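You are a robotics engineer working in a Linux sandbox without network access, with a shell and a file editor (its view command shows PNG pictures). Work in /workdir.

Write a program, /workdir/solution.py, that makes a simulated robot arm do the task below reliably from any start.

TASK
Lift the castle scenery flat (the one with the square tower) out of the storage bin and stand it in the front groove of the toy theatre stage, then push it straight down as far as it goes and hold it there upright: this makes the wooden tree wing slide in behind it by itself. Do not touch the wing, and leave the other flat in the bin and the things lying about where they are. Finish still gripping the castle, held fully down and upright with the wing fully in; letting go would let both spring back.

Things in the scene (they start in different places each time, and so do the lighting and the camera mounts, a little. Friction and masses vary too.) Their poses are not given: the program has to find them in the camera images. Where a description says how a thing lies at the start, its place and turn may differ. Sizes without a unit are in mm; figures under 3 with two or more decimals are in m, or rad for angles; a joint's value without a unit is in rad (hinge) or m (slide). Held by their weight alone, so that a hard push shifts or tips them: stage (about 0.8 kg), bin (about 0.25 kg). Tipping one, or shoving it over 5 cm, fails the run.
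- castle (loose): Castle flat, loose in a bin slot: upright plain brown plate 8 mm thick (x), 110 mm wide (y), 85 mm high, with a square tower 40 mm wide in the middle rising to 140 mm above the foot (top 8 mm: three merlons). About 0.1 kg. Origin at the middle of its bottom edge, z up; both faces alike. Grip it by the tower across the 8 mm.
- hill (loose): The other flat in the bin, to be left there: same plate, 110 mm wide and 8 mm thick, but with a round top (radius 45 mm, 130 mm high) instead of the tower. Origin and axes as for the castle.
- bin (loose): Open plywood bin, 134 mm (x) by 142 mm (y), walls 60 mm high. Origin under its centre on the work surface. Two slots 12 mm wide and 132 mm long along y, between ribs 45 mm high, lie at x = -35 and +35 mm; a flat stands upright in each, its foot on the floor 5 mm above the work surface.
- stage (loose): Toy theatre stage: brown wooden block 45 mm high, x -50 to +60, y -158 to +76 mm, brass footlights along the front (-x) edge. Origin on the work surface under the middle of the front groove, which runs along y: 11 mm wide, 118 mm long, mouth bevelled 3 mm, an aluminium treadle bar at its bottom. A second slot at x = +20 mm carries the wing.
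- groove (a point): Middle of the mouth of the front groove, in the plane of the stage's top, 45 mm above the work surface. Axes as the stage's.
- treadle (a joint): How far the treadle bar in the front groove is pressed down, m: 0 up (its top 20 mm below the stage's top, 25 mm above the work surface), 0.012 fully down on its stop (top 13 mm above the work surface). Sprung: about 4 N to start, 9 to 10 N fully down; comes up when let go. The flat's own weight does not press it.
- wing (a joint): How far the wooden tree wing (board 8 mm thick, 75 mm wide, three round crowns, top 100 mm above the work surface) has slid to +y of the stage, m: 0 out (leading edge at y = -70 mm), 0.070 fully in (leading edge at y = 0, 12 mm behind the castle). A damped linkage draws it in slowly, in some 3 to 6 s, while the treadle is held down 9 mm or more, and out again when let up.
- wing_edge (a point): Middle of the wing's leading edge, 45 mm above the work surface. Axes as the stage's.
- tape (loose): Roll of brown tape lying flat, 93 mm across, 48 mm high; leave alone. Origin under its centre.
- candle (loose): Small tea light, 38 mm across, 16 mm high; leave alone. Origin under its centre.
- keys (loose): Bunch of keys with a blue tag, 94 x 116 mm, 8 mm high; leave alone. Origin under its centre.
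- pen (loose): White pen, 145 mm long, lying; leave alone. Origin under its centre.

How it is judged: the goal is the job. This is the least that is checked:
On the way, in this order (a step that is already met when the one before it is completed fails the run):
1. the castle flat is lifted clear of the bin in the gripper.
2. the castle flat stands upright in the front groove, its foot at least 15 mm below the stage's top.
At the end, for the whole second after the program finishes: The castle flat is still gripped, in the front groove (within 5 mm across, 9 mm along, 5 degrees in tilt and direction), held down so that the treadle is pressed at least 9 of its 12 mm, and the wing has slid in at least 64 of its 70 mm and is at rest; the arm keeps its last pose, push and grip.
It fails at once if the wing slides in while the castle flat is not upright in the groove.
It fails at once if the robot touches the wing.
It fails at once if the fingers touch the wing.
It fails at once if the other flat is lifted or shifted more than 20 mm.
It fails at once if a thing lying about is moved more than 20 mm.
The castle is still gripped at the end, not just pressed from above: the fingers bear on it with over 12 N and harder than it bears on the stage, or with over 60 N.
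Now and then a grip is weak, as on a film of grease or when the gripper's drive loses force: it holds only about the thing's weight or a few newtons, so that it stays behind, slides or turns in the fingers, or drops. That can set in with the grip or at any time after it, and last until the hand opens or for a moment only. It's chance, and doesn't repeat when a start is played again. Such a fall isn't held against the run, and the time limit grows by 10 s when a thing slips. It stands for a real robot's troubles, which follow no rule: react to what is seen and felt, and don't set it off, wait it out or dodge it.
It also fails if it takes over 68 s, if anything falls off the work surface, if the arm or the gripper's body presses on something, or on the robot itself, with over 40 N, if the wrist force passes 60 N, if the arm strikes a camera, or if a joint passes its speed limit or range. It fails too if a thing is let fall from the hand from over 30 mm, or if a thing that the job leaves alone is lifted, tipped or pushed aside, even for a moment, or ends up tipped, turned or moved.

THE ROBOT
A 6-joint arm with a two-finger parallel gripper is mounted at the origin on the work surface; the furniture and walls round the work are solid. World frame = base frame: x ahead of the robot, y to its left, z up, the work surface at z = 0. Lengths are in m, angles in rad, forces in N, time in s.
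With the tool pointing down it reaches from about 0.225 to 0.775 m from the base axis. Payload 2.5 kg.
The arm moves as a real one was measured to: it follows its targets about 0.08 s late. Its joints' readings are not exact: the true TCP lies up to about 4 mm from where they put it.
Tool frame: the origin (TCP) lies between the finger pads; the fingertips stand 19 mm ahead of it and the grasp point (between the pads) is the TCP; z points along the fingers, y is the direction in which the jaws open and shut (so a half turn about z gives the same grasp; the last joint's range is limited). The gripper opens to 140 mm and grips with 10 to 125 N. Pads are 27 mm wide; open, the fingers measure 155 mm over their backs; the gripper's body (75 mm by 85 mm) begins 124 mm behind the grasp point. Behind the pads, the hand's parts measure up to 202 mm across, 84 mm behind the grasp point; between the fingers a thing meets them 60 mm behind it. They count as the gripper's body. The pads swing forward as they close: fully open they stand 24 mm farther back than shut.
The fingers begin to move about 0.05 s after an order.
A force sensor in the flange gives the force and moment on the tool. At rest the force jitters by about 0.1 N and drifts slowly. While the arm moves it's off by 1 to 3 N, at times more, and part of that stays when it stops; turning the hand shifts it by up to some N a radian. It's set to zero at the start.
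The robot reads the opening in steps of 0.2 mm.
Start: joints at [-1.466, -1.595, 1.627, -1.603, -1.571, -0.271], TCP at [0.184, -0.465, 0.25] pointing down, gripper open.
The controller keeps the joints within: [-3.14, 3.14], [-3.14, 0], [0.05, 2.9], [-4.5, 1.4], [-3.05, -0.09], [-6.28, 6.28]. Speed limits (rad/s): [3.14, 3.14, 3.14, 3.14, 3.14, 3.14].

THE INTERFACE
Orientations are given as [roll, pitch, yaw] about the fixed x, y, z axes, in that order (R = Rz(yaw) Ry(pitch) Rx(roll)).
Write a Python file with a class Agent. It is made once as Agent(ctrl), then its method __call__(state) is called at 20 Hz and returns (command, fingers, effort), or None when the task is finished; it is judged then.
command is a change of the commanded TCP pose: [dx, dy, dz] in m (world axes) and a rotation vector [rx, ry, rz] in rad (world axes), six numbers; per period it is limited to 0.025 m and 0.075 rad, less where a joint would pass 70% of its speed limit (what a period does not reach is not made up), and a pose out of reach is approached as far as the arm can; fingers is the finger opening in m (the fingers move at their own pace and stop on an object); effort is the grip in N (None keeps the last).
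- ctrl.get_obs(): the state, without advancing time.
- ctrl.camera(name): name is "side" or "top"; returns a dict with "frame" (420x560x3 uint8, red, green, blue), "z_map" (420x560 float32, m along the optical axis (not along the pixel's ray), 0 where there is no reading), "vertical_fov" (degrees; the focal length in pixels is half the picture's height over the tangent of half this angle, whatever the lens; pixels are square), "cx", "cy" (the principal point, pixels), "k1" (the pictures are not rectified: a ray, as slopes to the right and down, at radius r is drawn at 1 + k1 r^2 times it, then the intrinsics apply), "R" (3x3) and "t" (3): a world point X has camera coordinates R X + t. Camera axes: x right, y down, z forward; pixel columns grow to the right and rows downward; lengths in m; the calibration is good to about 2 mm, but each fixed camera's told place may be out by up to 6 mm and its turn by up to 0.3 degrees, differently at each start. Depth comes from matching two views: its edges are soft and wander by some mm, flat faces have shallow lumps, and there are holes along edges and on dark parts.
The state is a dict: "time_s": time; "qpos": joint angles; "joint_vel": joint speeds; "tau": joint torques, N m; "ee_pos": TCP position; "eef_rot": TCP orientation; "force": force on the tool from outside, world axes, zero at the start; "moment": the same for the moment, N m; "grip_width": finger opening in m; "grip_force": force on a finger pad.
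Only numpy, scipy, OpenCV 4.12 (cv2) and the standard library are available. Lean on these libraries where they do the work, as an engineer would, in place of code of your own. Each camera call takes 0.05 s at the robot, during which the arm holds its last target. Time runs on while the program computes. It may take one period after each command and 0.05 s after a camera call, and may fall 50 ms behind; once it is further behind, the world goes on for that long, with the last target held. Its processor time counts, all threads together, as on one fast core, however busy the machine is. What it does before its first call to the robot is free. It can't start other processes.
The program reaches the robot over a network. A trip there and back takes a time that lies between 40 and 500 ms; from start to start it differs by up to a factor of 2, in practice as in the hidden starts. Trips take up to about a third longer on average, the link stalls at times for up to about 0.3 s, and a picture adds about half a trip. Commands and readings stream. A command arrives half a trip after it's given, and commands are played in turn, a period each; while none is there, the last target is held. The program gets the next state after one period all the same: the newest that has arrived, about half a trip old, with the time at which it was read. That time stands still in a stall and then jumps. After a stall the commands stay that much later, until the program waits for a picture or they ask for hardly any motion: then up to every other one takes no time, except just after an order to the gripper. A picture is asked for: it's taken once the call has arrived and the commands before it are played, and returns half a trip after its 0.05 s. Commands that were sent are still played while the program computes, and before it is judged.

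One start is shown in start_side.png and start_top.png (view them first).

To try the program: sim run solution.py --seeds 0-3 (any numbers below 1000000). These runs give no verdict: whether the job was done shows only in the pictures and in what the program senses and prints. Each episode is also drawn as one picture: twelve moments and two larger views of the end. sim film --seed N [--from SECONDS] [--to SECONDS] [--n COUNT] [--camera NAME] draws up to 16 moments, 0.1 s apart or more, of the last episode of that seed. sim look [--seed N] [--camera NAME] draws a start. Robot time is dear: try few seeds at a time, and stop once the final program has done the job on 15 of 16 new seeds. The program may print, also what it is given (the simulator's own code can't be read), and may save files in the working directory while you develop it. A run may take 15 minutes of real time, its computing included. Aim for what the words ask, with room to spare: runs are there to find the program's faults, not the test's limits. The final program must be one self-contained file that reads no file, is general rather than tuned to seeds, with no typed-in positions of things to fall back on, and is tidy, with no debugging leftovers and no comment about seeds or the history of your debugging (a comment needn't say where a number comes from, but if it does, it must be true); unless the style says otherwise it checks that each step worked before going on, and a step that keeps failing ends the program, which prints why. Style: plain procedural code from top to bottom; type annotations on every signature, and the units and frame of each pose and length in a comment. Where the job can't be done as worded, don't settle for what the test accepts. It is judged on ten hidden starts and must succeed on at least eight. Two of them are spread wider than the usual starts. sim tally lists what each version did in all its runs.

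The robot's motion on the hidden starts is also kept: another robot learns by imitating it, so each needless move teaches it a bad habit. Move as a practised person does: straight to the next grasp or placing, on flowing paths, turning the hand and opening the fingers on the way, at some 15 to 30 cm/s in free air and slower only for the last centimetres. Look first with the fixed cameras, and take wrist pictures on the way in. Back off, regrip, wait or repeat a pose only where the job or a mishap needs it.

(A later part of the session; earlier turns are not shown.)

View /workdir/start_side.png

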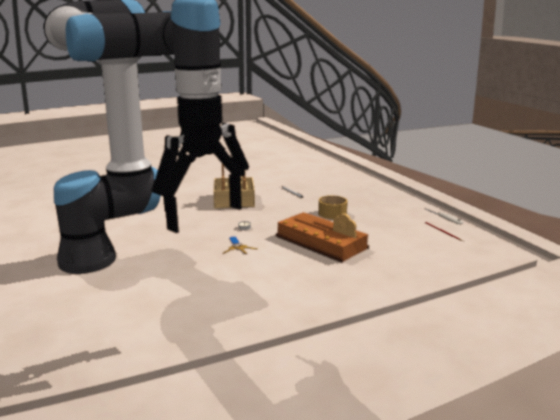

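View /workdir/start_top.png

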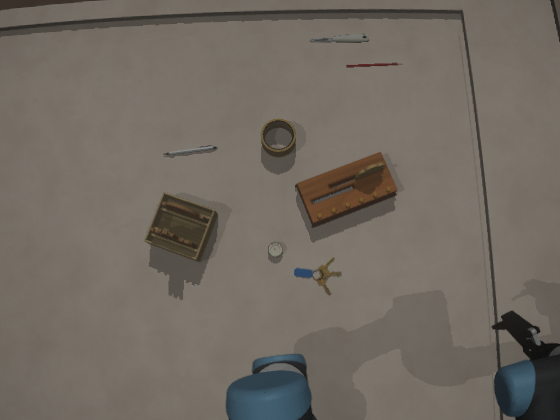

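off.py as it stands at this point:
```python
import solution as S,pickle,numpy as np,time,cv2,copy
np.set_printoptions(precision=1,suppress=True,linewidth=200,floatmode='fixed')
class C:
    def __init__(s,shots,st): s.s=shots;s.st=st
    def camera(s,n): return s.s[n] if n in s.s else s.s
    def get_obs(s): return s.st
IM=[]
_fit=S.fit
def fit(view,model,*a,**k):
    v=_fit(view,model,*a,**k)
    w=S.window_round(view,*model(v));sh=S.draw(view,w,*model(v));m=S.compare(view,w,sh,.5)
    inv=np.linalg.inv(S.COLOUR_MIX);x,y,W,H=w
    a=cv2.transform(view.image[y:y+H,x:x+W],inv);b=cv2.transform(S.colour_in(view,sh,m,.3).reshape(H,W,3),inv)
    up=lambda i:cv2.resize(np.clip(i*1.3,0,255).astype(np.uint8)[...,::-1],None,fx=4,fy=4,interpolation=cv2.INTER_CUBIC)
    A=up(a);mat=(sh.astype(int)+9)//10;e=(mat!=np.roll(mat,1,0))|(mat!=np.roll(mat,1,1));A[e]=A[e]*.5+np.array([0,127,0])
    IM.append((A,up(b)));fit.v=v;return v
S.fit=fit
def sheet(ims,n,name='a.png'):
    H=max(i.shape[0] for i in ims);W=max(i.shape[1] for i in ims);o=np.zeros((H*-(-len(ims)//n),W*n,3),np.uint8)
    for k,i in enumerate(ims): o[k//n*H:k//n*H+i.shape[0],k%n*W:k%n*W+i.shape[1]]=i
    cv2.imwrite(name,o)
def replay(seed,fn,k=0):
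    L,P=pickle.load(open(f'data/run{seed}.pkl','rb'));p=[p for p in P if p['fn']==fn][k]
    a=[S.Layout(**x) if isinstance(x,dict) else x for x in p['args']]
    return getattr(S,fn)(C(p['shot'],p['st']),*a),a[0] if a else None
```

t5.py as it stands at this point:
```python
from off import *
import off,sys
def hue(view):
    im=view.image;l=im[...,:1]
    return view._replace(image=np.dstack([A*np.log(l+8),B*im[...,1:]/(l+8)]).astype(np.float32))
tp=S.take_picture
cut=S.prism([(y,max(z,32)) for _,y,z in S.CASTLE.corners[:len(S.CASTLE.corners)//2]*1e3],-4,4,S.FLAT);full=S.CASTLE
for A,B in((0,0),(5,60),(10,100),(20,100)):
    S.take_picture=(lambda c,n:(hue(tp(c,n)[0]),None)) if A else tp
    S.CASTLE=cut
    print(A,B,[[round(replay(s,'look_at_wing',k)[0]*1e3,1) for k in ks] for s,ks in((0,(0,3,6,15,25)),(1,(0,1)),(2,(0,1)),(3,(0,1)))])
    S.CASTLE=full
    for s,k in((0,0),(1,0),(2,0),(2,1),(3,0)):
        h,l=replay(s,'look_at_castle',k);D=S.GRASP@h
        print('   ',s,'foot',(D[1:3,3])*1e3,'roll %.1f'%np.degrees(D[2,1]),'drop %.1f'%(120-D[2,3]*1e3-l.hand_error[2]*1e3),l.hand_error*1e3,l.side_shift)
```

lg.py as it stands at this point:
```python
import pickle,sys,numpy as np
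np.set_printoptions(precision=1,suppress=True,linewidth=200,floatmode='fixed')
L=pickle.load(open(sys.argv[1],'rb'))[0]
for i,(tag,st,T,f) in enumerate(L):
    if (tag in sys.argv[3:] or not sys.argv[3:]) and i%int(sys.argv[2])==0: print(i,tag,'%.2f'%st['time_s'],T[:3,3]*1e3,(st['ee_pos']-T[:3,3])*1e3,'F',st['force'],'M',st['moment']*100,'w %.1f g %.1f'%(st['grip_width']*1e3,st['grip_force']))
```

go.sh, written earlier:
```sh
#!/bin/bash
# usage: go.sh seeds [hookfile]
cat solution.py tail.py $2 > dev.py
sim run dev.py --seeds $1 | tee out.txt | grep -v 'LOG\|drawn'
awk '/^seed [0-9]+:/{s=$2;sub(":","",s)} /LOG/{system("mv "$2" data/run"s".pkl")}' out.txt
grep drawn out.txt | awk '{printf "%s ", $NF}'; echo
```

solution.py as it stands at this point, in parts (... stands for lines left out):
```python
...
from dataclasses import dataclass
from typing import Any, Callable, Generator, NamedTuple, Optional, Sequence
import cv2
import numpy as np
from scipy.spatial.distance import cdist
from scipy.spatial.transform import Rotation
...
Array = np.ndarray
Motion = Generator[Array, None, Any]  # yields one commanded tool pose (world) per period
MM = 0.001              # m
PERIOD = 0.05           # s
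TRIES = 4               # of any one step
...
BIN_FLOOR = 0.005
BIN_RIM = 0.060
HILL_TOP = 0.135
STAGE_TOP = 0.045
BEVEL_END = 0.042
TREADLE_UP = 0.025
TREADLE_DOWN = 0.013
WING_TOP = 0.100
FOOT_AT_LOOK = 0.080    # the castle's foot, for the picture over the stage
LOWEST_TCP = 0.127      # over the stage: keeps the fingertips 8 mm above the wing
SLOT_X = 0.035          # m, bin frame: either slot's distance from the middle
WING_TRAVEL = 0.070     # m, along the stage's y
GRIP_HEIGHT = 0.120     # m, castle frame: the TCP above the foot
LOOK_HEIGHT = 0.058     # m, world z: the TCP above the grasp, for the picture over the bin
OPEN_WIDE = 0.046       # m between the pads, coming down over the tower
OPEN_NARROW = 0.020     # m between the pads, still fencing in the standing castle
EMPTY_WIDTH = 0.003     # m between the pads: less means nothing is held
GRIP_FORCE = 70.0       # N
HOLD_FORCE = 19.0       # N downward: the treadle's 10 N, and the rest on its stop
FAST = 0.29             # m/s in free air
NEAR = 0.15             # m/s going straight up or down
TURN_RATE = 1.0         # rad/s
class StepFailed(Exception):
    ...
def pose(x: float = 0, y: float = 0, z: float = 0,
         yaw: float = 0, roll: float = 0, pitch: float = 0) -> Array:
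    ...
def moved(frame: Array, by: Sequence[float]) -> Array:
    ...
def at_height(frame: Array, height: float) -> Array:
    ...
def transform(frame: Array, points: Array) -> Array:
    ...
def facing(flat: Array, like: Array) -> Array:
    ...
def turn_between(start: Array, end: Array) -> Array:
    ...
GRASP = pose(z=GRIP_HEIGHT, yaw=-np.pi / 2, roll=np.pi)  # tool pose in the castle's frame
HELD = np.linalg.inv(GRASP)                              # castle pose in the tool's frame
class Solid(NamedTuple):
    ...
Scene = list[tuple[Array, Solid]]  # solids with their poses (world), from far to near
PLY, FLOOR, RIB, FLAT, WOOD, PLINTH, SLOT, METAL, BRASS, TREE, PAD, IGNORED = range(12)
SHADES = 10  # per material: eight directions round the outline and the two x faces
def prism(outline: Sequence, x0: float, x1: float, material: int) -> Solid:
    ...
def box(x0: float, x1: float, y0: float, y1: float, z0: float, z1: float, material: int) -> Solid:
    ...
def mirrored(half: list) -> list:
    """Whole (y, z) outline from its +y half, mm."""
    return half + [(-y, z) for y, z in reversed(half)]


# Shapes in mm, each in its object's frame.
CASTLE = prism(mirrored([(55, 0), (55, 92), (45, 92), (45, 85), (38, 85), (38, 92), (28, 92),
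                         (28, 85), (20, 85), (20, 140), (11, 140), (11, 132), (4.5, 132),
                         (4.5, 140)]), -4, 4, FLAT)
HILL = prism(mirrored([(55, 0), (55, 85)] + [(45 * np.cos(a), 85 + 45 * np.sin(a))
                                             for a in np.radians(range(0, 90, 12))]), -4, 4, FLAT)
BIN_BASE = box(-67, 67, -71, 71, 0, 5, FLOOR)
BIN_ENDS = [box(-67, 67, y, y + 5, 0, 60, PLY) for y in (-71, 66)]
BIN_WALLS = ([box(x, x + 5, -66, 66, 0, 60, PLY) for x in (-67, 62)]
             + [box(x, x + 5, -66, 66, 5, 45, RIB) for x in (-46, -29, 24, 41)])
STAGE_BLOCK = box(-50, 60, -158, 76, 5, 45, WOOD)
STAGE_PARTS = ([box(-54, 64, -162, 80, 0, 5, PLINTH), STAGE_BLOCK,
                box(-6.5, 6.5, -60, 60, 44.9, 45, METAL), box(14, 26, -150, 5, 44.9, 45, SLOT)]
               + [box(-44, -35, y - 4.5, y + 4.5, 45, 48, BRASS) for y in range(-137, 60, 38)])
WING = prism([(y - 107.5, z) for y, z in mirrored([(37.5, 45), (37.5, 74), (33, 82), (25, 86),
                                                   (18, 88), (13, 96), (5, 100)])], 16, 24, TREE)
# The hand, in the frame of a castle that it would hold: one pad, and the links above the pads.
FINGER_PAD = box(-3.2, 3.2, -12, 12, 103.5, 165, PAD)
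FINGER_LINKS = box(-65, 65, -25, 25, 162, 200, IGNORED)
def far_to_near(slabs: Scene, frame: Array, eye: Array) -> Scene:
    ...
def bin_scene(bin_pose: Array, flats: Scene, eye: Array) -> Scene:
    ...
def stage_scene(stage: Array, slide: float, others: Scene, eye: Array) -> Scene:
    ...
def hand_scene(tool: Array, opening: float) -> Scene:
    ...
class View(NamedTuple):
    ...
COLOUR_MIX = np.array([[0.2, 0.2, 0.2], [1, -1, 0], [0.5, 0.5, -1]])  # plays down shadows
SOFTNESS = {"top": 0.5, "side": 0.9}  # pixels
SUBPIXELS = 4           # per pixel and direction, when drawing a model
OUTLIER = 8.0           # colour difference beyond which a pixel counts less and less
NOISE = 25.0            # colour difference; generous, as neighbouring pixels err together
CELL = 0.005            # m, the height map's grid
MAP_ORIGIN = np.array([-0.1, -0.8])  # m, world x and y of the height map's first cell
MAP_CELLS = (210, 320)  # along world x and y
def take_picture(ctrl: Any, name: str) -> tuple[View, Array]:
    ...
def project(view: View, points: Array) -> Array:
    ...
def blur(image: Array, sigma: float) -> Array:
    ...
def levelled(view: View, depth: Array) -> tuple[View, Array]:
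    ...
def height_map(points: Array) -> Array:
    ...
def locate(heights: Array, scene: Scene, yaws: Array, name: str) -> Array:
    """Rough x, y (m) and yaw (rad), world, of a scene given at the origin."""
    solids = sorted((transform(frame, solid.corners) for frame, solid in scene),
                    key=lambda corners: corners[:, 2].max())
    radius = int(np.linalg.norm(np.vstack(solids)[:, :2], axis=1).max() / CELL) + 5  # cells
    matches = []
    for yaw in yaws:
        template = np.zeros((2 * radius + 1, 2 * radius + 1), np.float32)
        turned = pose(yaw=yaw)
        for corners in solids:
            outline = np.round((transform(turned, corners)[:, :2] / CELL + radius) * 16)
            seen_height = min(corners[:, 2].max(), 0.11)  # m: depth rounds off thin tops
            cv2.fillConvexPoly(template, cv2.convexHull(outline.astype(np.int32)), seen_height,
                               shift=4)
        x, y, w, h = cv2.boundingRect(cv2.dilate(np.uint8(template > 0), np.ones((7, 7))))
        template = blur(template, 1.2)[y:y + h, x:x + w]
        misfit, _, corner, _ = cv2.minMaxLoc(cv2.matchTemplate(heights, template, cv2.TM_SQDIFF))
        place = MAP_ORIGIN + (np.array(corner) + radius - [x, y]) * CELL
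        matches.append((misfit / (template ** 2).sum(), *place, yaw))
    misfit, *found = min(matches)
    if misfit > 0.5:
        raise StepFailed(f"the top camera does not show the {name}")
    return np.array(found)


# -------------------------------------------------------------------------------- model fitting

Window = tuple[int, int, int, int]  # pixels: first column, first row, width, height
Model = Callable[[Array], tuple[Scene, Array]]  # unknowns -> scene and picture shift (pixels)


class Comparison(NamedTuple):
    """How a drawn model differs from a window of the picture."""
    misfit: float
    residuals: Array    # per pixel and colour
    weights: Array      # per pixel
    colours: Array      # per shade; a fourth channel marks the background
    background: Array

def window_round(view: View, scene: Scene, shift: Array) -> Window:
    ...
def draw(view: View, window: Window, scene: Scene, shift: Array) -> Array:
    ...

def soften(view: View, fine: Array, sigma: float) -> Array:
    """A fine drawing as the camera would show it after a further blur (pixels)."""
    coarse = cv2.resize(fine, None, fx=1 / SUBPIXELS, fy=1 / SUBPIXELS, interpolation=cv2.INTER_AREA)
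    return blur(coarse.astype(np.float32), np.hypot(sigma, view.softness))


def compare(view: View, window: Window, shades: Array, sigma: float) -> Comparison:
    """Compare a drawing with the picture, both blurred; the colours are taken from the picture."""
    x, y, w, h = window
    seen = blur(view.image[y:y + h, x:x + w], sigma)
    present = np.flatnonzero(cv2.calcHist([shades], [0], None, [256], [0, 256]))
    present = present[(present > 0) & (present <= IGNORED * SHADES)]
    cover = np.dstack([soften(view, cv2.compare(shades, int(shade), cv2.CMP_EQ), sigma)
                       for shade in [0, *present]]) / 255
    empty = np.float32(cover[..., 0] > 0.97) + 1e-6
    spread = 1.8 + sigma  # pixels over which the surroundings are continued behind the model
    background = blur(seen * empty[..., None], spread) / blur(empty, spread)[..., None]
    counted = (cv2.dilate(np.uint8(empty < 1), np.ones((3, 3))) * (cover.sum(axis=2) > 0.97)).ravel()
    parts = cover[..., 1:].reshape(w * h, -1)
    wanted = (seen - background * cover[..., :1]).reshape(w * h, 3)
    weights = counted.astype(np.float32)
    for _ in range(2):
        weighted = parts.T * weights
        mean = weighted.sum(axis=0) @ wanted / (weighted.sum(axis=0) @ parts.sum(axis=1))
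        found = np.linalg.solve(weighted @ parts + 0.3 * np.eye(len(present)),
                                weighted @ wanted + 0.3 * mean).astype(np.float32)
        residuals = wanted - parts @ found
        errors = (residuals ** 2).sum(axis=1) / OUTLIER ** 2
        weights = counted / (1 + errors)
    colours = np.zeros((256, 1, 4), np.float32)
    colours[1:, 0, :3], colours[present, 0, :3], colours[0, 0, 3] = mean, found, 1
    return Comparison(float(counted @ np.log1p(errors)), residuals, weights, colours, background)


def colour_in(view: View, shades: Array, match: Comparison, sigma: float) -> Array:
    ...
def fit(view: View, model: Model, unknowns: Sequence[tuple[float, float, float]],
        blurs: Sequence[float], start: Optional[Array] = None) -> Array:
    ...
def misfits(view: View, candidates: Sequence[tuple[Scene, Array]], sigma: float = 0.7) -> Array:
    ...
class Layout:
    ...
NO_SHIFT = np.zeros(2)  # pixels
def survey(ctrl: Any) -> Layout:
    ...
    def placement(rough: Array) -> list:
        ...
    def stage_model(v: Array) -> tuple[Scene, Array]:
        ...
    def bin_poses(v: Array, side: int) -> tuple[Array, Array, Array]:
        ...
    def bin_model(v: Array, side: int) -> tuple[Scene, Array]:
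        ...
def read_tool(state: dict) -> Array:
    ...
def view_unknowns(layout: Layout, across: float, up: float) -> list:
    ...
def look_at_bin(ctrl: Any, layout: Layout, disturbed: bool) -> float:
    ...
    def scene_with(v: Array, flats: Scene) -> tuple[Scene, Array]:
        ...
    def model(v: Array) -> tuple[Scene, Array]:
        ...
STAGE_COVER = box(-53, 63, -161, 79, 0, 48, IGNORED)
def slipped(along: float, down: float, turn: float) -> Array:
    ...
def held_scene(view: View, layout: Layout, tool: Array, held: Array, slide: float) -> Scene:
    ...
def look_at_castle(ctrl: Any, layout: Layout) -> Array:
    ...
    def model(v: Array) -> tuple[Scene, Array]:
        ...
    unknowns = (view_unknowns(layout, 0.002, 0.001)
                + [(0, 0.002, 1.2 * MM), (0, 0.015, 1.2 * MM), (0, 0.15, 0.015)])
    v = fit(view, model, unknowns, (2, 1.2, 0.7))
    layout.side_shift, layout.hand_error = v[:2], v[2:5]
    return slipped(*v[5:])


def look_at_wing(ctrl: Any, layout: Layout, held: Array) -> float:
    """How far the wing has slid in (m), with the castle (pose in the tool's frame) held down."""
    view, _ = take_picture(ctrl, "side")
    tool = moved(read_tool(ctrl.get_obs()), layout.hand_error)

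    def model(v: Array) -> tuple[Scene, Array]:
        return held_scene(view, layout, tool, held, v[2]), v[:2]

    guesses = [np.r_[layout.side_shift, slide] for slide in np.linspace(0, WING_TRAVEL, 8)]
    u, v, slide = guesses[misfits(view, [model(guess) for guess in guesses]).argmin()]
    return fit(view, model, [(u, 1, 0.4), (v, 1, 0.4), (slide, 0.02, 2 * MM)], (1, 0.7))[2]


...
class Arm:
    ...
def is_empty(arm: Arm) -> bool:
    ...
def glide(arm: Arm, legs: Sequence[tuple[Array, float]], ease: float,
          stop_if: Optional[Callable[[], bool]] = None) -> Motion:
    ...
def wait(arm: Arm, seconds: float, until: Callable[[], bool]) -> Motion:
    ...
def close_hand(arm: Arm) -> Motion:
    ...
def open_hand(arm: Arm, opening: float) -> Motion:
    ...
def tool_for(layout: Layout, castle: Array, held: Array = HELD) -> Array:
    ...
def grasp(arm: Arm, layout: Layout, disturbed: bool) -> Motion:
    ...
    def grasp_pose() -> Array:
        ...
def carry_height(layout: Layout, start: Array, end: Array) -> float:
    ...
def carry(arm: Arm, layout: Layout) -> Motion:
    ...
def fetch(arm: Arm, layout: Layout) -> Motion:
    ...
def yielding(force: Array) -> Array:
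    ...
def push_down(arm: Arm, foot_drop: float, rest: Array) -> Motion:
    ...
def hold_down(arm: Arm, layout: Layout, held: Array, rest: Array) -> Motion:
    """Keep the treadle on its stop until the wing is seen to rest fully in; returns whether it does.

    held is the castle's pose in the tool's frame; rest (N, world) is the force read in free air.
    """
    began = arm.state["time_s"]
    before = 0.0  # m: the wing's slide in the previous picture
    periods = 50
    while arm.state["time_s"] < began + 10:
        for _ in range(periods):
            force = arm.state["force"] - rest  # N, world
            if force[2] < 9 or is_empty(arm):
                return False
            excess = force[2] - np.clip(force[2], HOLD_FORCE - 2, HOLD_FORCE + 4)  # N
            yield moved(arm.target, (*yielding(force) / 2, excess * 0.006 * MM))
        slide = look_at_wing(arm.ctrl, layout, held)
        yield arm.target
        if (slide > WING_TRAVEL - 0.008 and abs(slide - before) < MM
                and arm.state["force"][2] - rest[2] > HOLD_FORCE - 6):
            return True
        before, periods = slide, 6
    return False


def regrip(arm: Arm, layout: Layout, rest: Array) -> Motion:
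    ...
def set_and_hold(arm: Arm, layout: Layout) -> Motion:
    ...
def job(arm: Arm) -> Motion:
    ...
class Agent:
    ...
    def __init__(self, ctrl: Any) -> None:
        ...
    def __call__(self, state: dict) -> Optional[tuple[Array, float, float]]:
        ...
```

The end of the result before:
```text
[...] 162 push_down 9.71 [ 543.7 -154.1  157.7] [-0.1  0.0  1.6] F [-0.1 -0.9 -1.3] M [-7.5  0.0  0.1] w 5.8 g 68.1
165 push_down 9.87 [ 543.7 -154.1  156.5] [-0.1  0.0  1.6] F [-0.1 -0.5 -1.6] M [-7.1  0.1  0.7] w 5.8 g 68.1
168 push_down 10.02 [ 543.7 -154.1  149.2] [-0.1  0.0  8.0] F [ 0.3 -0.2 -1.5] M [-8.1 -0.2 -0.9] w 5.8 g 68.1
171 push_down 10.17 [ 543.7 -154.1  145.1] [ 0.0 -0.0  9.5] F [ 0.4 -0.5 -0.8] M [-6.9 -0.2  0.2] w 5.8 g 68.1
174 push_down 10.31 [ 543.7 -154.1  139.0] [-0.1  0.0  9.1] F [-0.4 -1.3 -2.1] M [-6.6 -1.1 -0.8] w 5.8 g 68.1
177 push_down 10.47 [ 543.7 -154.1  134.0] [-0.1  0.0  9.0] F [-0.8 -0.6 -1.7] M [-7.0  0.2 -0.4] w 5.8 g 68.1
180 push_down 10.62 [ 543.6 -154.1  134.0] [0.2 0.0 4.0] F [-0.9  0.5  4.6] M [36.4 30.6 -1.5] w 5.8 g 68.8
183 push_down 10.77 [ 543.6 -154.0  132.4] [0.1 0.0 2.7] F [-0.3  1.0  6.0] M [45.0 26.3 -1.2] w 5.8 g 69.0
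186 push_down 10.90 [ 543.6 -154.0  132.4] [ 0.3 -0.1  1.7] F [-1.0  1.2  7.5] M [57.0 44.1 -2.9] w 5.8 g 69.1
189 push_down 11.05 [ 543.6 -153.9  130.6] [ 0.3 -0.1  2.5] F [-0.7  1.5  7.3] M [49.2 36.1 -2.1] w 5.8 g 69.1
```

```bash
cd /workdir; python3 - <<'E'
s=open('solution.py').read()
s=s.replace("""    counted = (cv2.dilate(np.uint8(empty < 1), np.ones((3, 3))) * (cover.sum(axis=2) > 0.97)).ravel()
""","""    counted = (cover.sum(axis=2) > 0.97).ravel()  # not hidden by an ignored solid
""")
open('solution.py','w').write(s)
E
cat > t6.py <<'E'
from off import *
def hue(view,A,B):
    im=view.image;l=im[...,:1]
    return view._replace(image=np.dstack([A*np.log(l+8),B*im[...,1:]/(l+8)]).astype(np.float32))
S.CASTLE=S.prism([(y,max(z,32)) for _,y,z in S.CASTLE.corners[:len(S.CASTLE.corners)//2]*1e3],-4,4,S.FLAT)
W=S.WING
for one in(0,1):
 S.WING=W._replace(shades=np.where(np.arange(len(W.shades))<len(W.shades)-2,W.shades[0],W.shades)) if one else W
 for A,B in((0,0),(10,100)):
  for s in range(4):
    L,P=pickle.load(open(f'data/run{s}.pkl','rb'));p=[p for p in P if p['fn']=='look_at_wing'][1];l=S.Layout(**p['args'][0]);held=p['args'][1]
    v=S.take_picture(C(p['shot'],None),'side')[0];v=hue(v,A,B) if A else v
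    tool=S.moved(S.read_tool(p['st']),l.hand_error)
    m=S.misfits(v,[(S.held_scene(v,l,tool,held,x),l.side_shift) for x in np.arange(0,.086,.005)])
    print(one,A,s,m.argmin()*5,np.int32(m-m.min()))
E
OPENBLAS_NUM_THREADS=1 python3 t6.py
```

```text
0 0 0 50 [ 32  46  55  51  34  17   8   6   5   6   0   2  13  34  79 109 122 137]
0 0 1 70 [1170 1132 1085 1012  909  809  710  610  508  424  353  287  193   93    0   21  101  161]
0 0 2 70 [272 249 219 199 204 209 216 221 204 166 122  76  45   7   0  33  67  95]
0 0 3 75 [943 901 845 775 705 612 501 409 315 226 130  57  14  14   5   0  22  63]
0 10 0 55 [219 217 207 201 165 125  89  62  35  24   0   0  16  60 116 153 167 189]
0 10 1 70 [1301 1239 1138 1013  870  751  643  534  420  327  242  198  140   72    0   20  135  218]
0 10 2 65 [393 390 366 335 302 258 216 168 127  87  49  23   7   0  12  35  69 112]
0 10 3 60 [1042  989  933  831  722  594  460  371  278  198  116   48    0   11   12   10   61  143]
1 0 0 0 [  0  13  32  51  63  84  90  87  71  59  39  24  24  37  77 100 111 125]
1 0 1 70 [1211 1163 1112 1043  941  838  736  641  543  465  382  301  204   90    0   38  112  157]
1 0 2 70 [497 468 447 418 385 348 311 273 223 166 115  73  45  10   0  26  58  90]
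1 0 3 75 [1100 1068 1009  943  868  787  658  574  471  376  278  203  135   76   20    0   23   70]
1 10 0 55 [196 200 195 195 168 138 101  75  43  35   7   0   8  49 101 132 146 169]
1 10 1 70 [1323 1246 1139 1025  883  763  648  543  436  357  281  212  144   62    0   37  132  204]
1 10 2 65 [432 430 407 368 325 275 229 178 132  90  49  21   4   0  15  33  66 112]
1 10 3 75 [1215 1181 1118 1012  902  798  639  567  464  383  306  236  168  103   27    0   64  157]
```

```bash
cd /workdir; cat > t7.py <<'E'
from off import *
L,P=pickle.load(open('data/run0.pkl','rb'));p=[p for p in P if p['fn']=='look_at_wing'][1];l=S.Layout(**p['args'][0]);held=p['args'][1]
q=[p for p in P if p['fn']=='look_at_castle'][0]
v=S.take_picture(C(p['shot'],None),'side')[0];u,w=S.project(v,l.stage[None,:3,3])[0].astype(int);o=[]
for f,x in((q,0),(p,None),(p,.05),(p,.07)):
    im=cv2.resize(np.clip(f['shot']['frame'][w-45:w+25,u-22:u+28,::-1]*1.5,0,255).astype(np.uint8),None,fx=9,fy=9,interpolation=cv2.INTER_CUBIC)
    if x is not None:
        px=(S.project(v,S.transform(l.stage@S.pose(y=x),S.WING.corners))+l.side_shift-[u-22,w-45]+.5)*9
        n=len(px)//2;cv2.polylines(im,[np.int32(px[:n]),np.int32(px[n:])],True,(0,255,0))
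    o.append(im)
sheet(o,4)
E
python3 t7.py; sim film --seed 0 --from 11.5 --to 17.5 --n 16 --camera top
```

View /workdir/a.png

```text
picture: /workdir/pics/part_0_0.png
```

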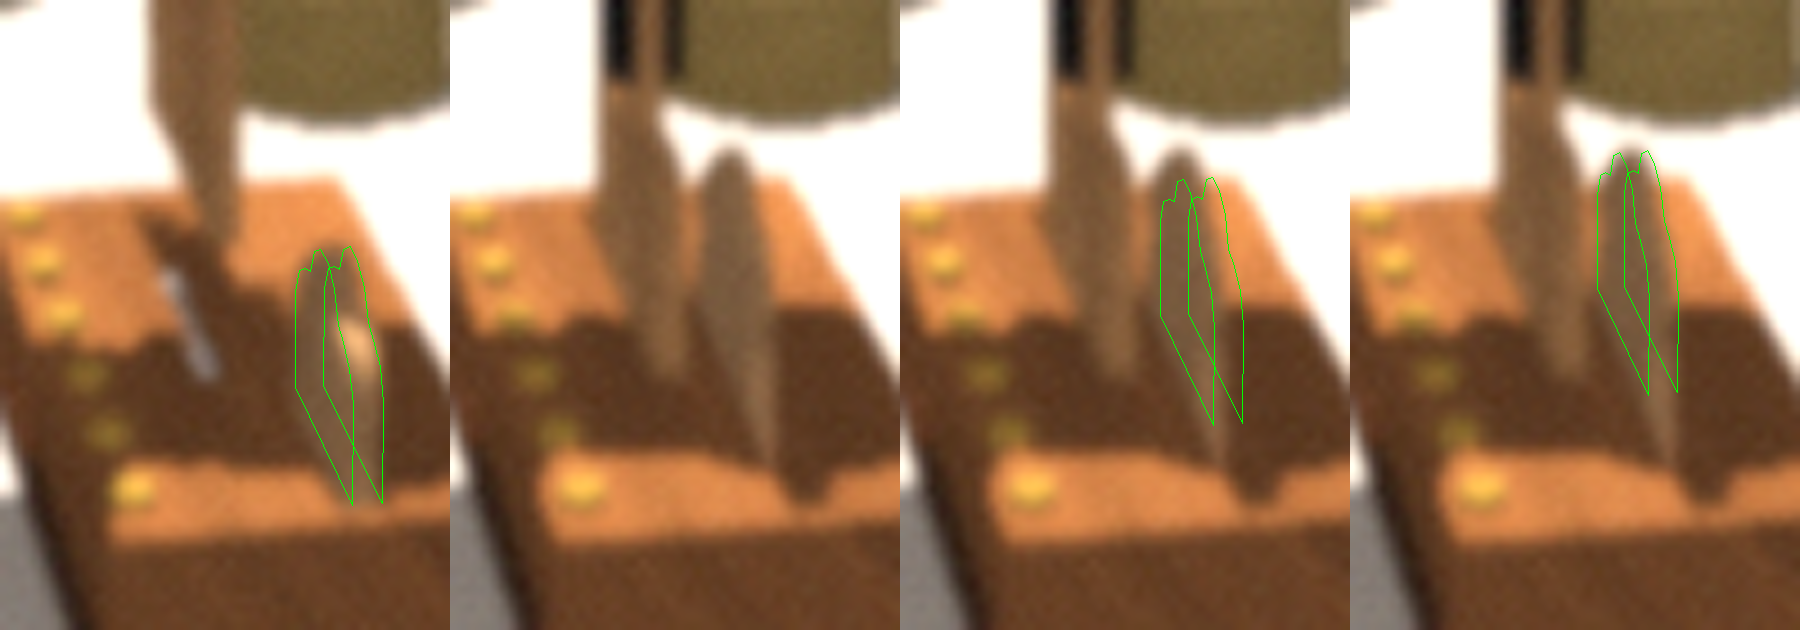

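```bash
cd /workdir; python3 - <<'E'
s=open('solution.py').read()
a=s.index("def compare(");b=s.index("def fit(")
s=s[:a]+'''def coverage(view: View, shades: Array, which: Sequence[int], sigma: float) -> Array:
    """The share of each pixel that each of some shades of a drawing takes up."""
    return np.dstack([soften(view, cv2.compare(shades, int(shade), cv2.CMP_EQ), sigma)
                      for shade in which]) / 255


def compare(view: View, window: Window, shades: Array, sigma: float) -> Comparison:
    """Compare a drawing with the picture, both blurred; the colours are taken from the picture."""
    x, y, w, h = window
    seen = blur(view.image[y:y + h, x:x + w], sigma)
    open_cover = coverage(view, shades, SHADOWED, sigma)
    spread = 1.8 + sigma  # pixels over which a shadowed surface's colour is continued
    fields = np.array([blur(seen * pure[..., None], spread) / blur(pure, spread)[..., None]
                       for pure in np.float32(open_cover > 0.97).transpose(2, 0, 1) + 1e-6])
    wanted = (seen - np.einsum("yxk,kyxc->yxc", open_cover, fields)).reshape(w * h, 3)
    present = np.flatnonzero(cv2.calcHist([shades], [0], None, [256], [0, 256]))
    present = np.setdiff1d(present[present <= IGNORED * SHADES], SHADOWED)
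    parts = coverage(view, shades, present, sigma).reshape(w * h, -1)
    counted = parts.sum(axis=1) + open_cover.sum(axis=2).ravel() > 0.97  # not an ignored solid
    weights = counted.astype(np.float32)
    for _ in range(2):
        weighted = parts.T * weights
        mean = weighted.sum(axis=0) @ wanted / (weighted.sum(axis=0) @ parts.sum(axis=1))
        found = np.linalg.solve(weighted @ parts + 0.3 * np.eye(len(present)),
                                weighted @ wanted + 0.3 * mean).astype(np.float32)
        residuals = wanted - parts @ found
        errors = (residuals ** 2).sum(axis=1) / OUTLIER ** 2
        weights = counted / (1 + errors)
    colours = np.tile(np.float32(mean), (256, 1, 1))
    colours[present, 0], colours[SHADOWED] = found, 0
    return Comparison(float(counted @ np.log1p(errors)), residuals, weights, colours, fields)


def colour_in(view: View, shades: Array, match: Comparison, sigma: float) -> Array:
    """The pixels that a drawing predicts, in the colours of an earlier comparison."""
    return (soften(view, cv2.LUT(cv2.merge([shades] * 3), match.colours), sigma)
            + np.einsum("yxk,kyxc->yxc", coverage(view, shades, SHADOWED, sigma), match.fields)).ravel()


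'''+s[b:]
s=s.replace("""    colours: Array      # per shade; a fourth channel marks the background
    background: Array
""","""    colours: Array      # per evenly lit shade
    fields: Array       # per shadowed shade, its colour at each pixel


SHADOWED = [0, 1 + WOOD * SHADES + 2]  # the surroundings and the stage's top: lit unevenly
""")
s=s.replace("44.9, 45, METAL), box(14, 26, -150, 5, 44.9, 45, SLOT)]","44.9, 45, IGNORED), box(14, 26, -150, 5, 44.9, 45, IGNORED)]")
open('solution.py','w').write(s)
E
cat > t5.py <<'E'
from off import *
import off,sys
cut=S.prism([(y,max(z,32)) for _,y,z in S.CASTLE.corners[:len(S.CASTLE.corners)//2]*1e3],-4,4,S.FLAT);full=S.CASTLE
for pw,ph in((4,5),(3,5),(3,8),(2,6)):
    S.STAGE_PARTS[0]=S.box(-50-pw,60+pw,-158-pw,76+pw,0,ph,S.PLINTH);S.STAGE_PARTS[1]=S.box(-50,60,-158,76,ph,45,S.WOOD)
    S.CASTLE=cut
    print(pw,ph,np.array([replay(s,'look_at_wing',k)[0]*1e3 for s,ks in((0,(0,3,6,15,25)),(1,(0,1)),(2,(0,1)),(3,(0,1))) for k in ks]))
    S.CASTLE=full
    for s,k in((0,0),(1,0),(2,0),(2,1),(3,0)):
        h,l=replay(s,'look_at_castle',k);D=S.GRASP@h
        print('   ',s,'foot',(D[1:3,3])*1e3,'roll %.1f'%np.degrees(D[2,1]),'drop %.1f'%(120-D[2,3]*1e3-l.hand_error[2]*1e3),l.hand_error*1e3,l.side_shift)
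E
OPENBLAS_NUM_THREADS=1 python3 t5.py; OPENBLAS_NUM_THREADS=1 python3 t6.py
```

```text
4 5 [64.4 64.4 64.1 64.0 63.9 72.3 72.4 67.7 68.2 72.8 73.0]
    0 foot [ 8.1 -2.8] roll 3.6 drop 122.2 [9.4 5.2 0.6] [-1.8  1.8]
    1 foot [-3.0  0.3] roll -0.8 drop 118.2 [-1.7  2.9  1.5] [3.5 1.7]
    2 foot [-0.2 -2.8] roll -0.7 drop 120.1 [ 2.6 -1.2  2.7] [-1.1 -2.0]
    2 foot [-5.0 -5.4] roll -2.4 drop 122.8 [4.2 0.9 2.6] [-1.2 -2.0]
    3 foot [-2.0  1.2] roll -0.5 drop 116.1 [4.4 1.5 2.7] [0.7 2.1]
3 5 [64.6 64.5 64.6 65.3 64.2 72.3 72.4 67.7 67.8 72.8 72.8]
    0 foot [-3.9  1.4] roll -2.1 drop 117.9 [8.0 3.3 0.8] [-1.9  1.9]
    1 foot [-3.2  0.2] roll -0.9 drop 118.4 [-1.2  3.2  1.4] [3.4 1.7]
    2 foot [ 0.7 -4.4] roll 0.7 drop 121.3 [5.2 3.1 3.0] [-1.2 -2.0]
    2 foot [-3.9 -5.4] roll -1.5 drop 122.9 [4.8 1.3 2.5] [-1.2 -2.0]
    3 foot [-1.9  1.2] roll -0.8 drop 116.2 [4.6 2.0 2.6] [0.7 2.2]
3 8 [63.6 63.5 63.7 65.0 63.1 72.1 72.1 67.8 67.8 72.8 73.0]
    0 foot [-1.4  1.4] roll -1.1 drop 118.3 [8.4 4.1 0.3] [-1.8  1.9]
    1 foot [-2.0  0.9] roll -0.8 drop 117.3 [-2.0  1.2  1.8] [3.5 1.8]
    2 foot [ 2.0 -2.4] roll 1.4 drop 119.7 [4.1 1.0 2.7] [-1.2 -2.0]
    2 foot [-6.9 -6.1] roll -3.4 drop 122.7 [4.1 1.2 3.4] [-1.2 -2.0]
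    3 foot [-3.9  1.9] roll -2.3 drop 115.4 [5.0 2.9 2.7] [0.6 2.3]
2 6 [65.5 65.4 65.7 62.8 65.0 72.4 72.5 67.6 68.1 72.7 72.9]
    0 foot [3.4 1.1] roll 1.7 drop 118.0 [8.6 3.6 0.9] [-1.9  1.9]
    1 foot [-3.2  0.5] roll -0.9 drop 117.9 [-1.4  2.8  1.6] [3.4 1.8]
    2 foot [ 0.9 -3.5] roll 0.8 drop 121.0 [4.5 1.3 2.5] [-1.3 -2.0]
    2 foot [-3.5 -4.9] roll -1.3 drop 122.3 [4.4 0.1 2.6] [-1.3 -2.0]
    3 foot [-3.2  0.2] roll -0.9 drop 116.9 [4.7 1.6 2.9] [0.6 2.2]
0 0 0 65 [249 269 261 318 289 167 138 119  92  77  56  26   2   0  18  29  32  39]
0 0 1 70 [859 891 885 875 816 754 669 573 480 400 337 274 183  88   0  10  69  94]
0 0 2 70 [386 361 321 309 262 265 283 267 258 206 166 122  83  24   0  29  69 111]
0 0 3 75 [605 601 604 573 554 506 447 384 300 215 126  55  12  14   7   0   9  28]
0 10 0 60 [ 91  94  82 105  80  45  26  17   8   8   3   0   0  19  56  69  71  79]
0 10 1 75 [930 946 907 872 788 704 606 501 391 308 234 196 146  87  13   0  73  86]
0 10 2 65 [125 135 136 134 128 137 123 114  98  82  60  46  18   0   8  30  66 104]
0 10 3 75 [711 688 656 600 555 484 402 331 252 176 105  48   7  12  11   0  22  65]
1 0 0 65 [216 243 252 332 334 228 211 187 150 122  95  48  12   0   8   8   7  13]
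1 0 1 70 [875 904 893 889 829 763 674 586 492 419 347 274 186  85   0  25  79  93]
1 0 2 70 [547 521 496 472 382 329 317 270 245 195 164 125  88  32   0  20  59 103]
1 0 3 75 [737 739 733 709 691 649 569 522 424 328 232 178 114  65  21   0  11  34]
1 10 0 60 [ 91  97  93 122 106  64  44  32  19  19  12   5   0  20  53  61  63  73]
1 10 1 75 [908 920 873 845 759 670 567 469 363 289 228 175 127  70   5   0  54  59]
1 10 2 65 [164 177 174 161 139 137 121 108  93  83  66  48  17   0   8  22  58  99]
1 10 3 75 [849 835 792 742 698 641 533 489 396 310 235 199 142  95  41   0  30  81]
```

```bash
cd /workdir; cat > exp1.py <<'E'

def set_and_hold(arm,layout):
    held=look_at_castle(arm.ctrl,layout); held=HELD
    groove=facing(layout.stage,arm.target@HELD)
    drop=ZG[0]-.005
    for off in((2.8,0),(-2.8,0),(0,6),(0,-6),(0,8.5)):
        g=tool_for(layout,groove@pose(off[0]*MM,off[1]*MM),held)
        yield from glide(arm,[(at_height(g,drop+.047),.1)],.2)
        for _ in range(5): yield arm.target
        F0=arm.state['force'];M0=arm.state['moment'];R=groove[:3,:3];p0=arm.target[:3,3].copy();print(off)
        for k in range(55):
            F=arm.state['force']-F0;M=arm.state['moment']-M0;foot=arm.state['ee_pos'][2]-drop
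            if k%4==0 and F[2]>1.5: print('  ',k,'%.1f'%(foot*1e3),(arm.target[:3,3]-p0)@R*1e3,'F',F@R,'M',M@R*100)
            if foot<.0405: print('   in',k,(arm.target[:3,3]-p0)@R*1e3);break
            st=min(.7*(arm.target[2,3]-arm.state['ee_pos'][2]+.002),(13-F[2])*.012*MM if F[2]>4 else 1)
            n=np.linalg.norm(F[:2])
            yield moved(arm.target,(*(F[:2]/n*np.clip(n-.7,0,6)*.04*MM*(F[2]>2)),-st))
        yield from glide(arm,[(at_height(arm.target,drop+.048),.05)],.15)
    yield from glide(arm,[(at_height(tool_for(layout,groove,held),drop+.047),.05),(at_height(tool_for(layout,groove,held),drop+.040),.008),(at_height(tool_for(layout,groove,held),drop+.0135),.03)],.2)
    for k in range(12):
        yield arm.target
        look_at_wing(arm.ctrl,layout,HELD)
ZG=[0]
_g=grasp
def grasp(arm,*a):
    r=yield from _g(arm,*a);ZG[0]=arm.target[2,3];return r
E
./go.sh 9 exp1.py
```

```text
seed 9: stopped at 11.37 s: the program stopped with an error, or used up its computing time (11.37 s, 1.01 s of it while the program computed)
  peaks (forces smoothed over 0.04 s; joint_speed as a share of its limit): {'wrist_N': 4.26, 'joint_speed': 0.26}
  printed:
    /workdir/dev.py:868: RuntimeWarning: invalid value encountered in divide
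      yield moved(arm.target,(*(F[:2]/n*np.clip(n-.7,0,6)*.04*MM*(F[2]>2)),-st))
    Traceback (most recent call last):
    ValueError: expected 6 finite numbers
    0.15 survey bin [551.7 333.8] 38 stage [ 598.3 -143.9] 11 lead 805 err [0.0 0.0 0.0] shift [0.0 0.0] cpu 0.41
    4.87 look_at_bin 403.0113525390625 lead 1534 err [6.7 1.8 3.1] shift [-4.3  0.5] cpu 0.14
    6.29 grasp True Fmax [5.0 2.7 9.7] F [-0.4  0.7 -0.0] M [-17.3   7.7   0.3] z 122.1 w 5.8 g 68 gmin 0
    10.04 carry True Fmax [2.1 2.5 3.4] F [-1.2 -0.9 -2.4] M [-2.4 -0.6  0.2] z 201.5 w 5.8 g 68 gmin 68
    10.28 look_at_castle foot [-5.1  1.4] roll -2.4 lead 1534 err [7.7 0.7 2.9] shift [-4.4  1.1] cpu 0.22
    (2.8, 0)
1 run
/workdir/pics/film_20_9.png
```

```bash
cd /workdir; sed -i 's/n=np.linalg.norm(F\[:2\])/n=np.linalg.norm(F[:2])+1e-6/' exp1.py; ./go.sh 9 exp1.py;  python3 lg.py data/run9.pkl 1 grasp | tail -14
```

```text
seed 9: ran (36.68 s, 3.47 s of it while the program computed)
  peaks (forces smoothed over 0.04 s; joint_speed as a share of its limit): {'wrist_N': 19.2, 'joint_speed': 0.26}
  printed:
    0.15 survey bin [551.7 333.8] 38 stage [ 598.3 -143.9] 11 lead 805 err [0.0 0.0 0.0] shift [0.0 0.0] cpu 0.43
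    4.79 look_at_bin 411.5379638671875 lead 1545 err [6.9 2.0 3.0] shift [-4.3  0.5] cpu 0.15
    6.23 grasp True Fmax [1.6 2.9 2.3] F [-0.1  0.1 -0.1] M [-19.4   7.6  -0.0] z 122.1 w 5.8 g 68 gmin 0
    9.98 carry True Fmax [1.6 2.9 3.3] F [-0.4 -0.3 -2.6] M [-2.9  0.2 -0.1] z 201.5 w 5.8 g 68 gmin 68
    10.22 look_at_castle foot [-5.2  0.5] roll -2.3 lead 1545 err [8.2 1.9 2.8] shift [-4.4  1.1] cpu 0.25
    (2.8, 0)
       8 44.9 [ 0.0  0.0 -3.9] F [-0.6 -0.0  2.2] M [ 7.6 19.0 -2.4]
       12 44.5 [-0.2  0.1 -4.1] F [-3.5  2.8 18.6] M [113.2 135.2  -1.7]
       16 44.5 [-0.6  0.5 -3.8] F [-3.1  1.9 17.5] M [ 90.6 113.6  -2.2]
       20 44.6 [-0.9  0.7 -3.6] F [-1.3  0.5 14.0] M [33.0 56.9 -2.0]
       24 44.6 [-0.9  0.7 -3.6] F [-0.5 -0.7 12.1] M [-6.6 16.2 -1.2]
       28 44.6 [-1.0  0.6 -3.6] F [-0.5 -1.0 12.2] M [-9.8 12.7 -1.4]
       32 44.6 [-1.0  0.6 -3.7] F [-0.4 -0.8 12.7] M [-5.2 18.9 -2.0]
       36 44.6 [-1.0  0.5 -3.7] F [-0.3 -0.8 12.8] M [ 0.8 19.0 -2.5]
       40 44.6 [-1.0  0.5 -3.7] F [-0.6 -0.4 13.0] M [ 6.8 17.7 -2.3]
       44 44.6 [-1.0  0.5 -3.7] F [-0.5 -0.4 13.0] M [ 8.3 17.4 -1.9]
       48 44.6 [-1.0  0.5 -3.7] F [-0.6 -0.7 13.2] M [ 9.3 16.5 -2.5]
       52 44.6 [-1.0  0.5 -3.7] F [-0.5 -0.7 12.9] M [ 9.9 13.7 -2.6]
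    (-2.8, 0)
       8 44.9 [ 0.0  0.0 -3.9] F [-0.3  0.5  2.2] M [ 6.0 11.0 -0.0]
       12 44.5 [-0.1  0.1 -4.1] F [-2.7  3.3 19.5] M [121.8 117.4  -2.3]
       16 44.5 [-0.5  0.6 -3.7] F [-2.4  2.6 18.9] M [102.0 101.5  -2.2]
       20 44.6 [-0.7  0.8 -3.5] F [-0.7  0.7 14.2] M [25.4 42.1 -1.7]
       24 44.6 [-0.7  0.8 -3.5] F [ 0.1 -0.2 12.6] M [-9.3 11.7 -1.3]
       28 44.6 [-0.7  0.8 -3.6] F [-0.3 -0.1 12.4] M [-10.6  10.4  -1.0]
       32 44.6 [-0.7  0.8 -3.6] F [-0.2 -0.4 12.8] M [-9.3 14.2 -1.6]
       36 44.6 [-0.7  0.8 -3.6] F [-0.1 -0.5 12.9] M [-8.1 16.0 -0.1]
       40 44.6 [-0.7  0.8 -3.6] F [-0.5  0.1 12.9] M [-8.1 16.5 -0.8]
       44 44.6 [-0.7  0.8 -3.6] F [-0.2 -0.2 13.2] M [-7.3 17.0 -0.8]
       48 44.6 [-0.7  0.8 -3.6] F [-0.3 -0.4 13.2] M [-7.0 17.5 -0.2]
       52 44.6 [-0.7  0.8 -3.6] F [-0.2 -0.4 13.0] M [-8.4 17.5 -0.7]
    (0, 6)
       12 43.8 [-0.0 -0.0 -4.4] F [-0.8 -0.8  8.1] M [ 0.7 41.1  5.4]
       16 43.4 [-0.1 -0.0 -4.6] F [-1.3 -0.2 10.3] M [ 8.4 51.0  6.9]
       20 43.3 [-0.2 -0.1 -4.7] F [-1.4 -1.0 10.8] M [ 9.5 50.4  5.5]
       24 43.2 [-0.3 -0.2 -4.8] F [-0.9 -0.6 11.3] M [11.2 41.5  4.8]
       28 43.2 [-0.4 -0.2 -4.9] F [-0.7 -0.7 11.2] M [16.6 34.5  4.3]
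       in 38 [-0.4 -0.2 -7.9]
    (0, -6)
       12 43.9 [-0.1  0.2 -4.4] F [-1.1  4.0 11.8] M [89.5 55.4 -6.4]
       16 43.7 [-0.3  0.7 -4.4] F [-1.2  4.1 12.5] M [86.1 54.5 -5.2]
       20 43.6 [-0.4  1.2 -4.5] F [-0.5  3.0 11.2] M [31.5 32.9 -3.1]
       24 43.6 [-0.5  1.5 -4.6] F [-0.6  1.9 10.4] M [-4.0 20.5 -2.7]
       28 43.5 [-0.5  1.7 -4.7] F [-0.4  1.4 10.4] M [-22.4  15.3  -1.3]
       32 43.4 [-0.5  1.8 -4.8] F [-0.3  1.4 10.9] M [-30.6  14.9  -1.5]
       36 43.3 [-0.6  1.9 -4.9] F [ 0.0  1.2 11.3] M [-35.4  14.2  -1.7]
       40 43.3 [-0.6  1.9 -5.0] F [-0.5  1.0 11.7] M [-37.6  18.2  -1.9]
       44 43.2 [-0.6  2.0 -5.1] F [-0.9  0.9 12.0] M [-40.8  17.1  -2.2]
       48 43.2 [-0.7  2.1 -5.1] F [-0.4  1.0 12.3] M [-45.4  13.8  -1.9]
       52 43.2 [-0.7  2.1 -5.2] F [-0.5  1.1 12.2] M [-49.5  11.6  -1.2]
    (0, 8.5)
       8 44.9 [ 0.0  0.0 -3.9] F [-0.2 -0.1  1.8] M [-1.2  8.9  1.0]
       12 44.0 [-0.1 -0.1 -4.2] F [-1.9 -1.5 12.1] M [-0.3 63.0  8.8]
       16 43.9 [-0.3 -0.2 -4.2] F [-2.3 -1.2 13.6] M [ 9.5 66.7  8.7]
       20 43.9 [-0.5 -0.3 -4.2] F [-1.6 -1.0 13.4] M [16.1 45.3  6.3]
       24 43.9 [-0.7 -0.4 -4.2] F [-1.3 -0.6 12.6] M [21.6 29.3  4.3]
       28 43.9 [-0.8 -0.5 -4.2] F [-1.1 -0.6 12.4] M [26.2 20.7  3.8]
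       32 43.9 [-0.9 -0.5 -4.3] F [-1.1 -0.9 12.4] M [30.5 13.1  2.7]
       36 43.8 [-1.0 -0.6 -4.3] F [-0.9 -0.6 12.6] M [35.0  7.8  2.7]
       40 43.8 [-1.0 -0.6 -4.3] F [-0.8 -0.3 12.6] M [37.0  4.6  2.1]
       44 43.8 [-1.0 -0.6 -4.3] F [-0.6 -0.2 12.6] M [40.2  1.6  2.2]
       48 43.8 [-1.0 -0.6 -4.3] F [-0.8 -0.7 12.6] M [41.0  0.7  1.3]
       52 43.8 [-1.1 -0.7 -4.4] F [-0.7 -0.2 12.8] M [41.8  1.0  1.9]
    29.83 wing 9.2
    30.33 wing 23.2
    30.80 wing 38.7
    31.28 wing 48.3
    31.75 wing 56.6
    32.24 wing 61.7
    32.73 wing 68.3
    33.19 wing 71.7
    33.67 wing 72.2
    34.14 wing 72.1
    34.61 wing 72.1
    35.08 wing 72.2
    Done: the castle is held down and the wing is in.
1 run
/workdir/pics/film_21_9.png 
89 grasp 5.52 [570.5 355.7 129.0] [ 1.5  0.5 27.6] F [-0.8  0.9  0.4] M [-3.6  1.0  0.9] w 46.0 g 0.0
90 grasp 5.58 [570.5 355.7 125.6] [ 0.6  0.2 23.8] F [ 0.2  1.1 -0.2] M [-2.4  0.4  0.6] w 46.0 g 0.0
91 grasp 5.62 [570.5 355.7 123.4] [ 0.2  0.1 21.3] F [-0.1  0.6 -0.3] M [-3.0  1.5  1.7] w 46.0 g 0.0
92 grasp 5.65 [570.5 355.7 122.3] [ 0.1  0.0 18.8] F [-0.4  0.3 -0.4] M [-2.4 -0.8 -1.4] w 46.0 g 0.0
93 grasp 5.73 [570.5 355.7 122.0] [-0.0 -0.0 11.0] F [ 0.7 -0.7 -0.6] M [-3.1 -0.6 -0.8] w 46.0 g 0.0
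94 grasp 5.78 [570.5 355.7 122.0] [-0.1 -0.0  6.9] F [ 0.4  0.1 -0.7] M [-2.7 -2.2  0.9] w 46.0 g 0.0
95 grasp 5.83 [570.5 355.7 122.0] [-0.1 -0.1  4.1] F [ 0.1  0.2 -1.3] M [-3.4 -1.3  0.7] w 46.0 g 0.0
96 grasp 5.88 [570.5 355.7 122.0] [-0.1 -0.1  1.5] F [-0.3  1.0 -1.3] M [-2.7 -2.5  1.2] w 46.0 g 0.0
97 grasp 5.93 [570.5 355.7 122.0] [-0.1 -0.1  0.5] F [-0.5  0.6 -0.9] M [-2.9 -1.1  0.9] w 46.0 g 0.0
98 grasp 5.98 [570.5 355.7 122.0] [-0.1 -0.0  0.0] F [-0.3  1.2 -0.7] M [-3.3 -1.2 -0.1] w 46.0 g 0.0
99 grasp 6.03 [570.5 355.7 122.0] [-0.1 -0.0 -0.0] F [-0.2  1.1 -0.7] M [-3.8 -1.3  0.8] w 45.1 g 0.0
100 grasp 6.08 [570.5 355.7 122.0] [-0.0 -0.0 -0.0] F [-0.5  1.1 -0.7] M [-3.4 -2.5  0.7] w 34.0 g 0.0
101 grasp 6.13 [570.5 355.7 122.0] [-0.0 -0.0 -0.0] F [-0.5  1.1 -0.7] M [-4.1 -1.6  0.5] w 19.6 g 0.0
102 grasp 6.17 [570.5 355.7 122.0] [-0.0 -0.0 -0.0] F [ 0.6  1.5 -0.8] M [ 23.6 -38.2   0.0] w 9.0 g 1.0
```

```bash
cd /workdir; cat > exp2.py <<'E'

def set_and_hold(arm,layout):
    held=look_at_castle(arm.ctrl,layout); held=HELD
    groove=facing(layout.stage,arm.target@HELD)
    drop=ZG[0]-.005
    for off in[(x,0) for x in(-6,-4,-3,-2.2,-1.5,1.5,2.2,3,4,6)]+[(0,y) for y in(-10,10,-7,7,-5.5,5.5,-4.5,4.5)]:
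        g=tool_for(layout,groove@pose(off[0]*MM,off[1]*MM),held)
        yield from glide(arm,[(at_height(arm.target,drop+.0465),.1),(at_height(g,drop+.0465),.1)],.1)
        for _ in range(5): yield arm.target
        F0=arm.state['force'];M0=arm.state['moment'];R=groove[:3,:3]
        for k in range(55):
            F=arm.state['force']-F0;M=arm.state['moment']-M0;foot=arm.state['ee_pos'][2]-drop
            if foot<.0415 or F[2]>4: print(off,'%.1f'%(foot*1e3),'F',F@R,'M',M@R*100);break
            yield moved(arm.target,(0,0,-.7*(arm.target[2,3]-arm.state['ee_pos'][2]+.0012)))
ZG=[0]
_g=grasp
def grasp(arm,*a):
    r=yield from _g(arm,*a);ZG[0]=arm.target[2,3];return r
E
./go.sh 5 exp2.py
```

```text
seed 5: ran (29.21 s, 0.93 s of it while the program computed)
  peaks (forces smoothed over 0.04 s; joint_speed as a share of its limit): {'wrist_N': 8.85, 'joint_speed': 0.37}
  printed:
    0.12 survey bin [391.4 263.3] -12 stage [ 647.7 -181.9] -9 lead 241 err [0.0 0.0 0.0] shift [0.0 0.0] cpu 0.43
    4.42 look_at_bin 202.30224609375 lead 361 err [1.7 1.3 3.5] shift [-1.7 -0.8] cpu 0.14
    5.83 grasp True Fmax [3.5 4.2 2.1] F [ 2.9 -2.1 11.1] M [-39.9  24.6  -8.5] z 121.5 w 6.0 g 60 gmin 0
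    8.78 carry True Fmax [ 4.2  3.5 11.1] F [ 3.3 -1.0 -0.6] M [-17.3 -17.4  -2.2] z 205.1 w 5.8 g 68 gmin 60
    9.13 look_at_castle foot [ 0.7 -2.5] roll 0.3 lead 361 err [2.6 2.9 2.8] shift [-1.0 -1.0] cpu 0.24
    (-6, 0) 45.7 F [-0.9 -0.3  4.7] M [-4.0 23.8  3.9]
    (-4, 0) 45.7 F [-0.9 -0.5  5.1] M [-3.2 31.0  0.1]
    (-3, 0) 45.7 F [-1.5 -0.6  5.0] M [-1.9 32.7  0.1]
    (-2.2, 0) 45.6 F [-0.2 -0.6  4.8] M [ 1.1 18.9 -1.9]
    (-1.5, 0) 41.5 F [ 0.1 -0.5 -0.2] M [ -1.0 -11.7  -2.2]
    (1.5, 0) 45.5 F [-1.4  0.6  4.2] M [ 6.7 30.4  1.8]
    (2.2, 0) 45.5 F [1.1 0.2 9.9] M [ 0.7 -6.9 -3.5]
    (3, 0) 45.7 F [-0.1 -0.4  4.9] M [-0.3 33.9 -0.3]
    (4, 0) 45.7 F [-1.4 -0.9  5.7] M [-5.7 34.5  1.4]
    (6, 0) 45.7 F [-1.3 -0.8  5.2] M [-8.1 37.0 -2.2]
    (0, -10) 45.5 F [-0.6  1.9  4.2] M [40.6 15.2 -1.4]
    (0, 10) 45.5 F [-0.9 -1.3  4.2] M [-19.8  23.7   4.6]
    (0, -7) 45.5 F [-0.8  1.7  4.2] M [40.0 25.6 -2.0]
    (0, 7) 41.3 F [-0.0 -1.4  0.4] M [-48.9  -1.0   0.4]
    (0, -5.5) 45.3 F [-0.9  2.8  5.8] M [55.1 35.0 -2.9]
    (0, 5.5) 41.4 F [ 0.1 -1.0  0.1] M [-8.5  0.5  0.2]
    (0, -4.5) 45.3 F [-0.9  1.1  4.4] M [31.8 25.9 -4.1]
    (0, 4.5) 41.4 F [-0.2 -0.4  0.8] M [-5.8 -1.0  1.4]
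    Done: the castle is held down and the wing is in.
1 run
/workdir/pics/film_22_5.png
```

```bash
cd /workdir; cat > t8.py <<'E'
from off import *
for s in(9,0,1,2,3):
    L,P=pickle.load(open(f'data/run{s}.pkl','rb'));P=[p for p in P if p['fn']=='look_at_wing'][:12];l=S.Layout(**P[0]['args'][0])
    V=[S.take_picture(C(p['shot'],None),'side')[0] for p in P]
    x,y,w,h=S.window_round(V[0],[(l.stage@S.pose(y=.07),S.WING)],l.side_shift)
    print(s,np.array([np.linalg.norm(S.blur((a.image-b.image)[y:y+h,x:x+w],1),axis=2)[8:-8,8:-8].max() for a,b in zip(V,V[1:])]),V[0].image[y:y+h,x:x+w,0].mean())
E
python3 t8.py
```

```text
9 [64.0 54.0 28.2 23.8 28.9 27.5 19.3  6.0  1.1  1.0  1.2] 61.96705
0 [1.3 1.3 1.2 1.1 1.3 1.4 1.2 1.2 1.2 2.0 1.0] 47.831375
1 [1.7] 56.964752
2 [6.3] 65.29337
3 [1.3] 43.215942
```

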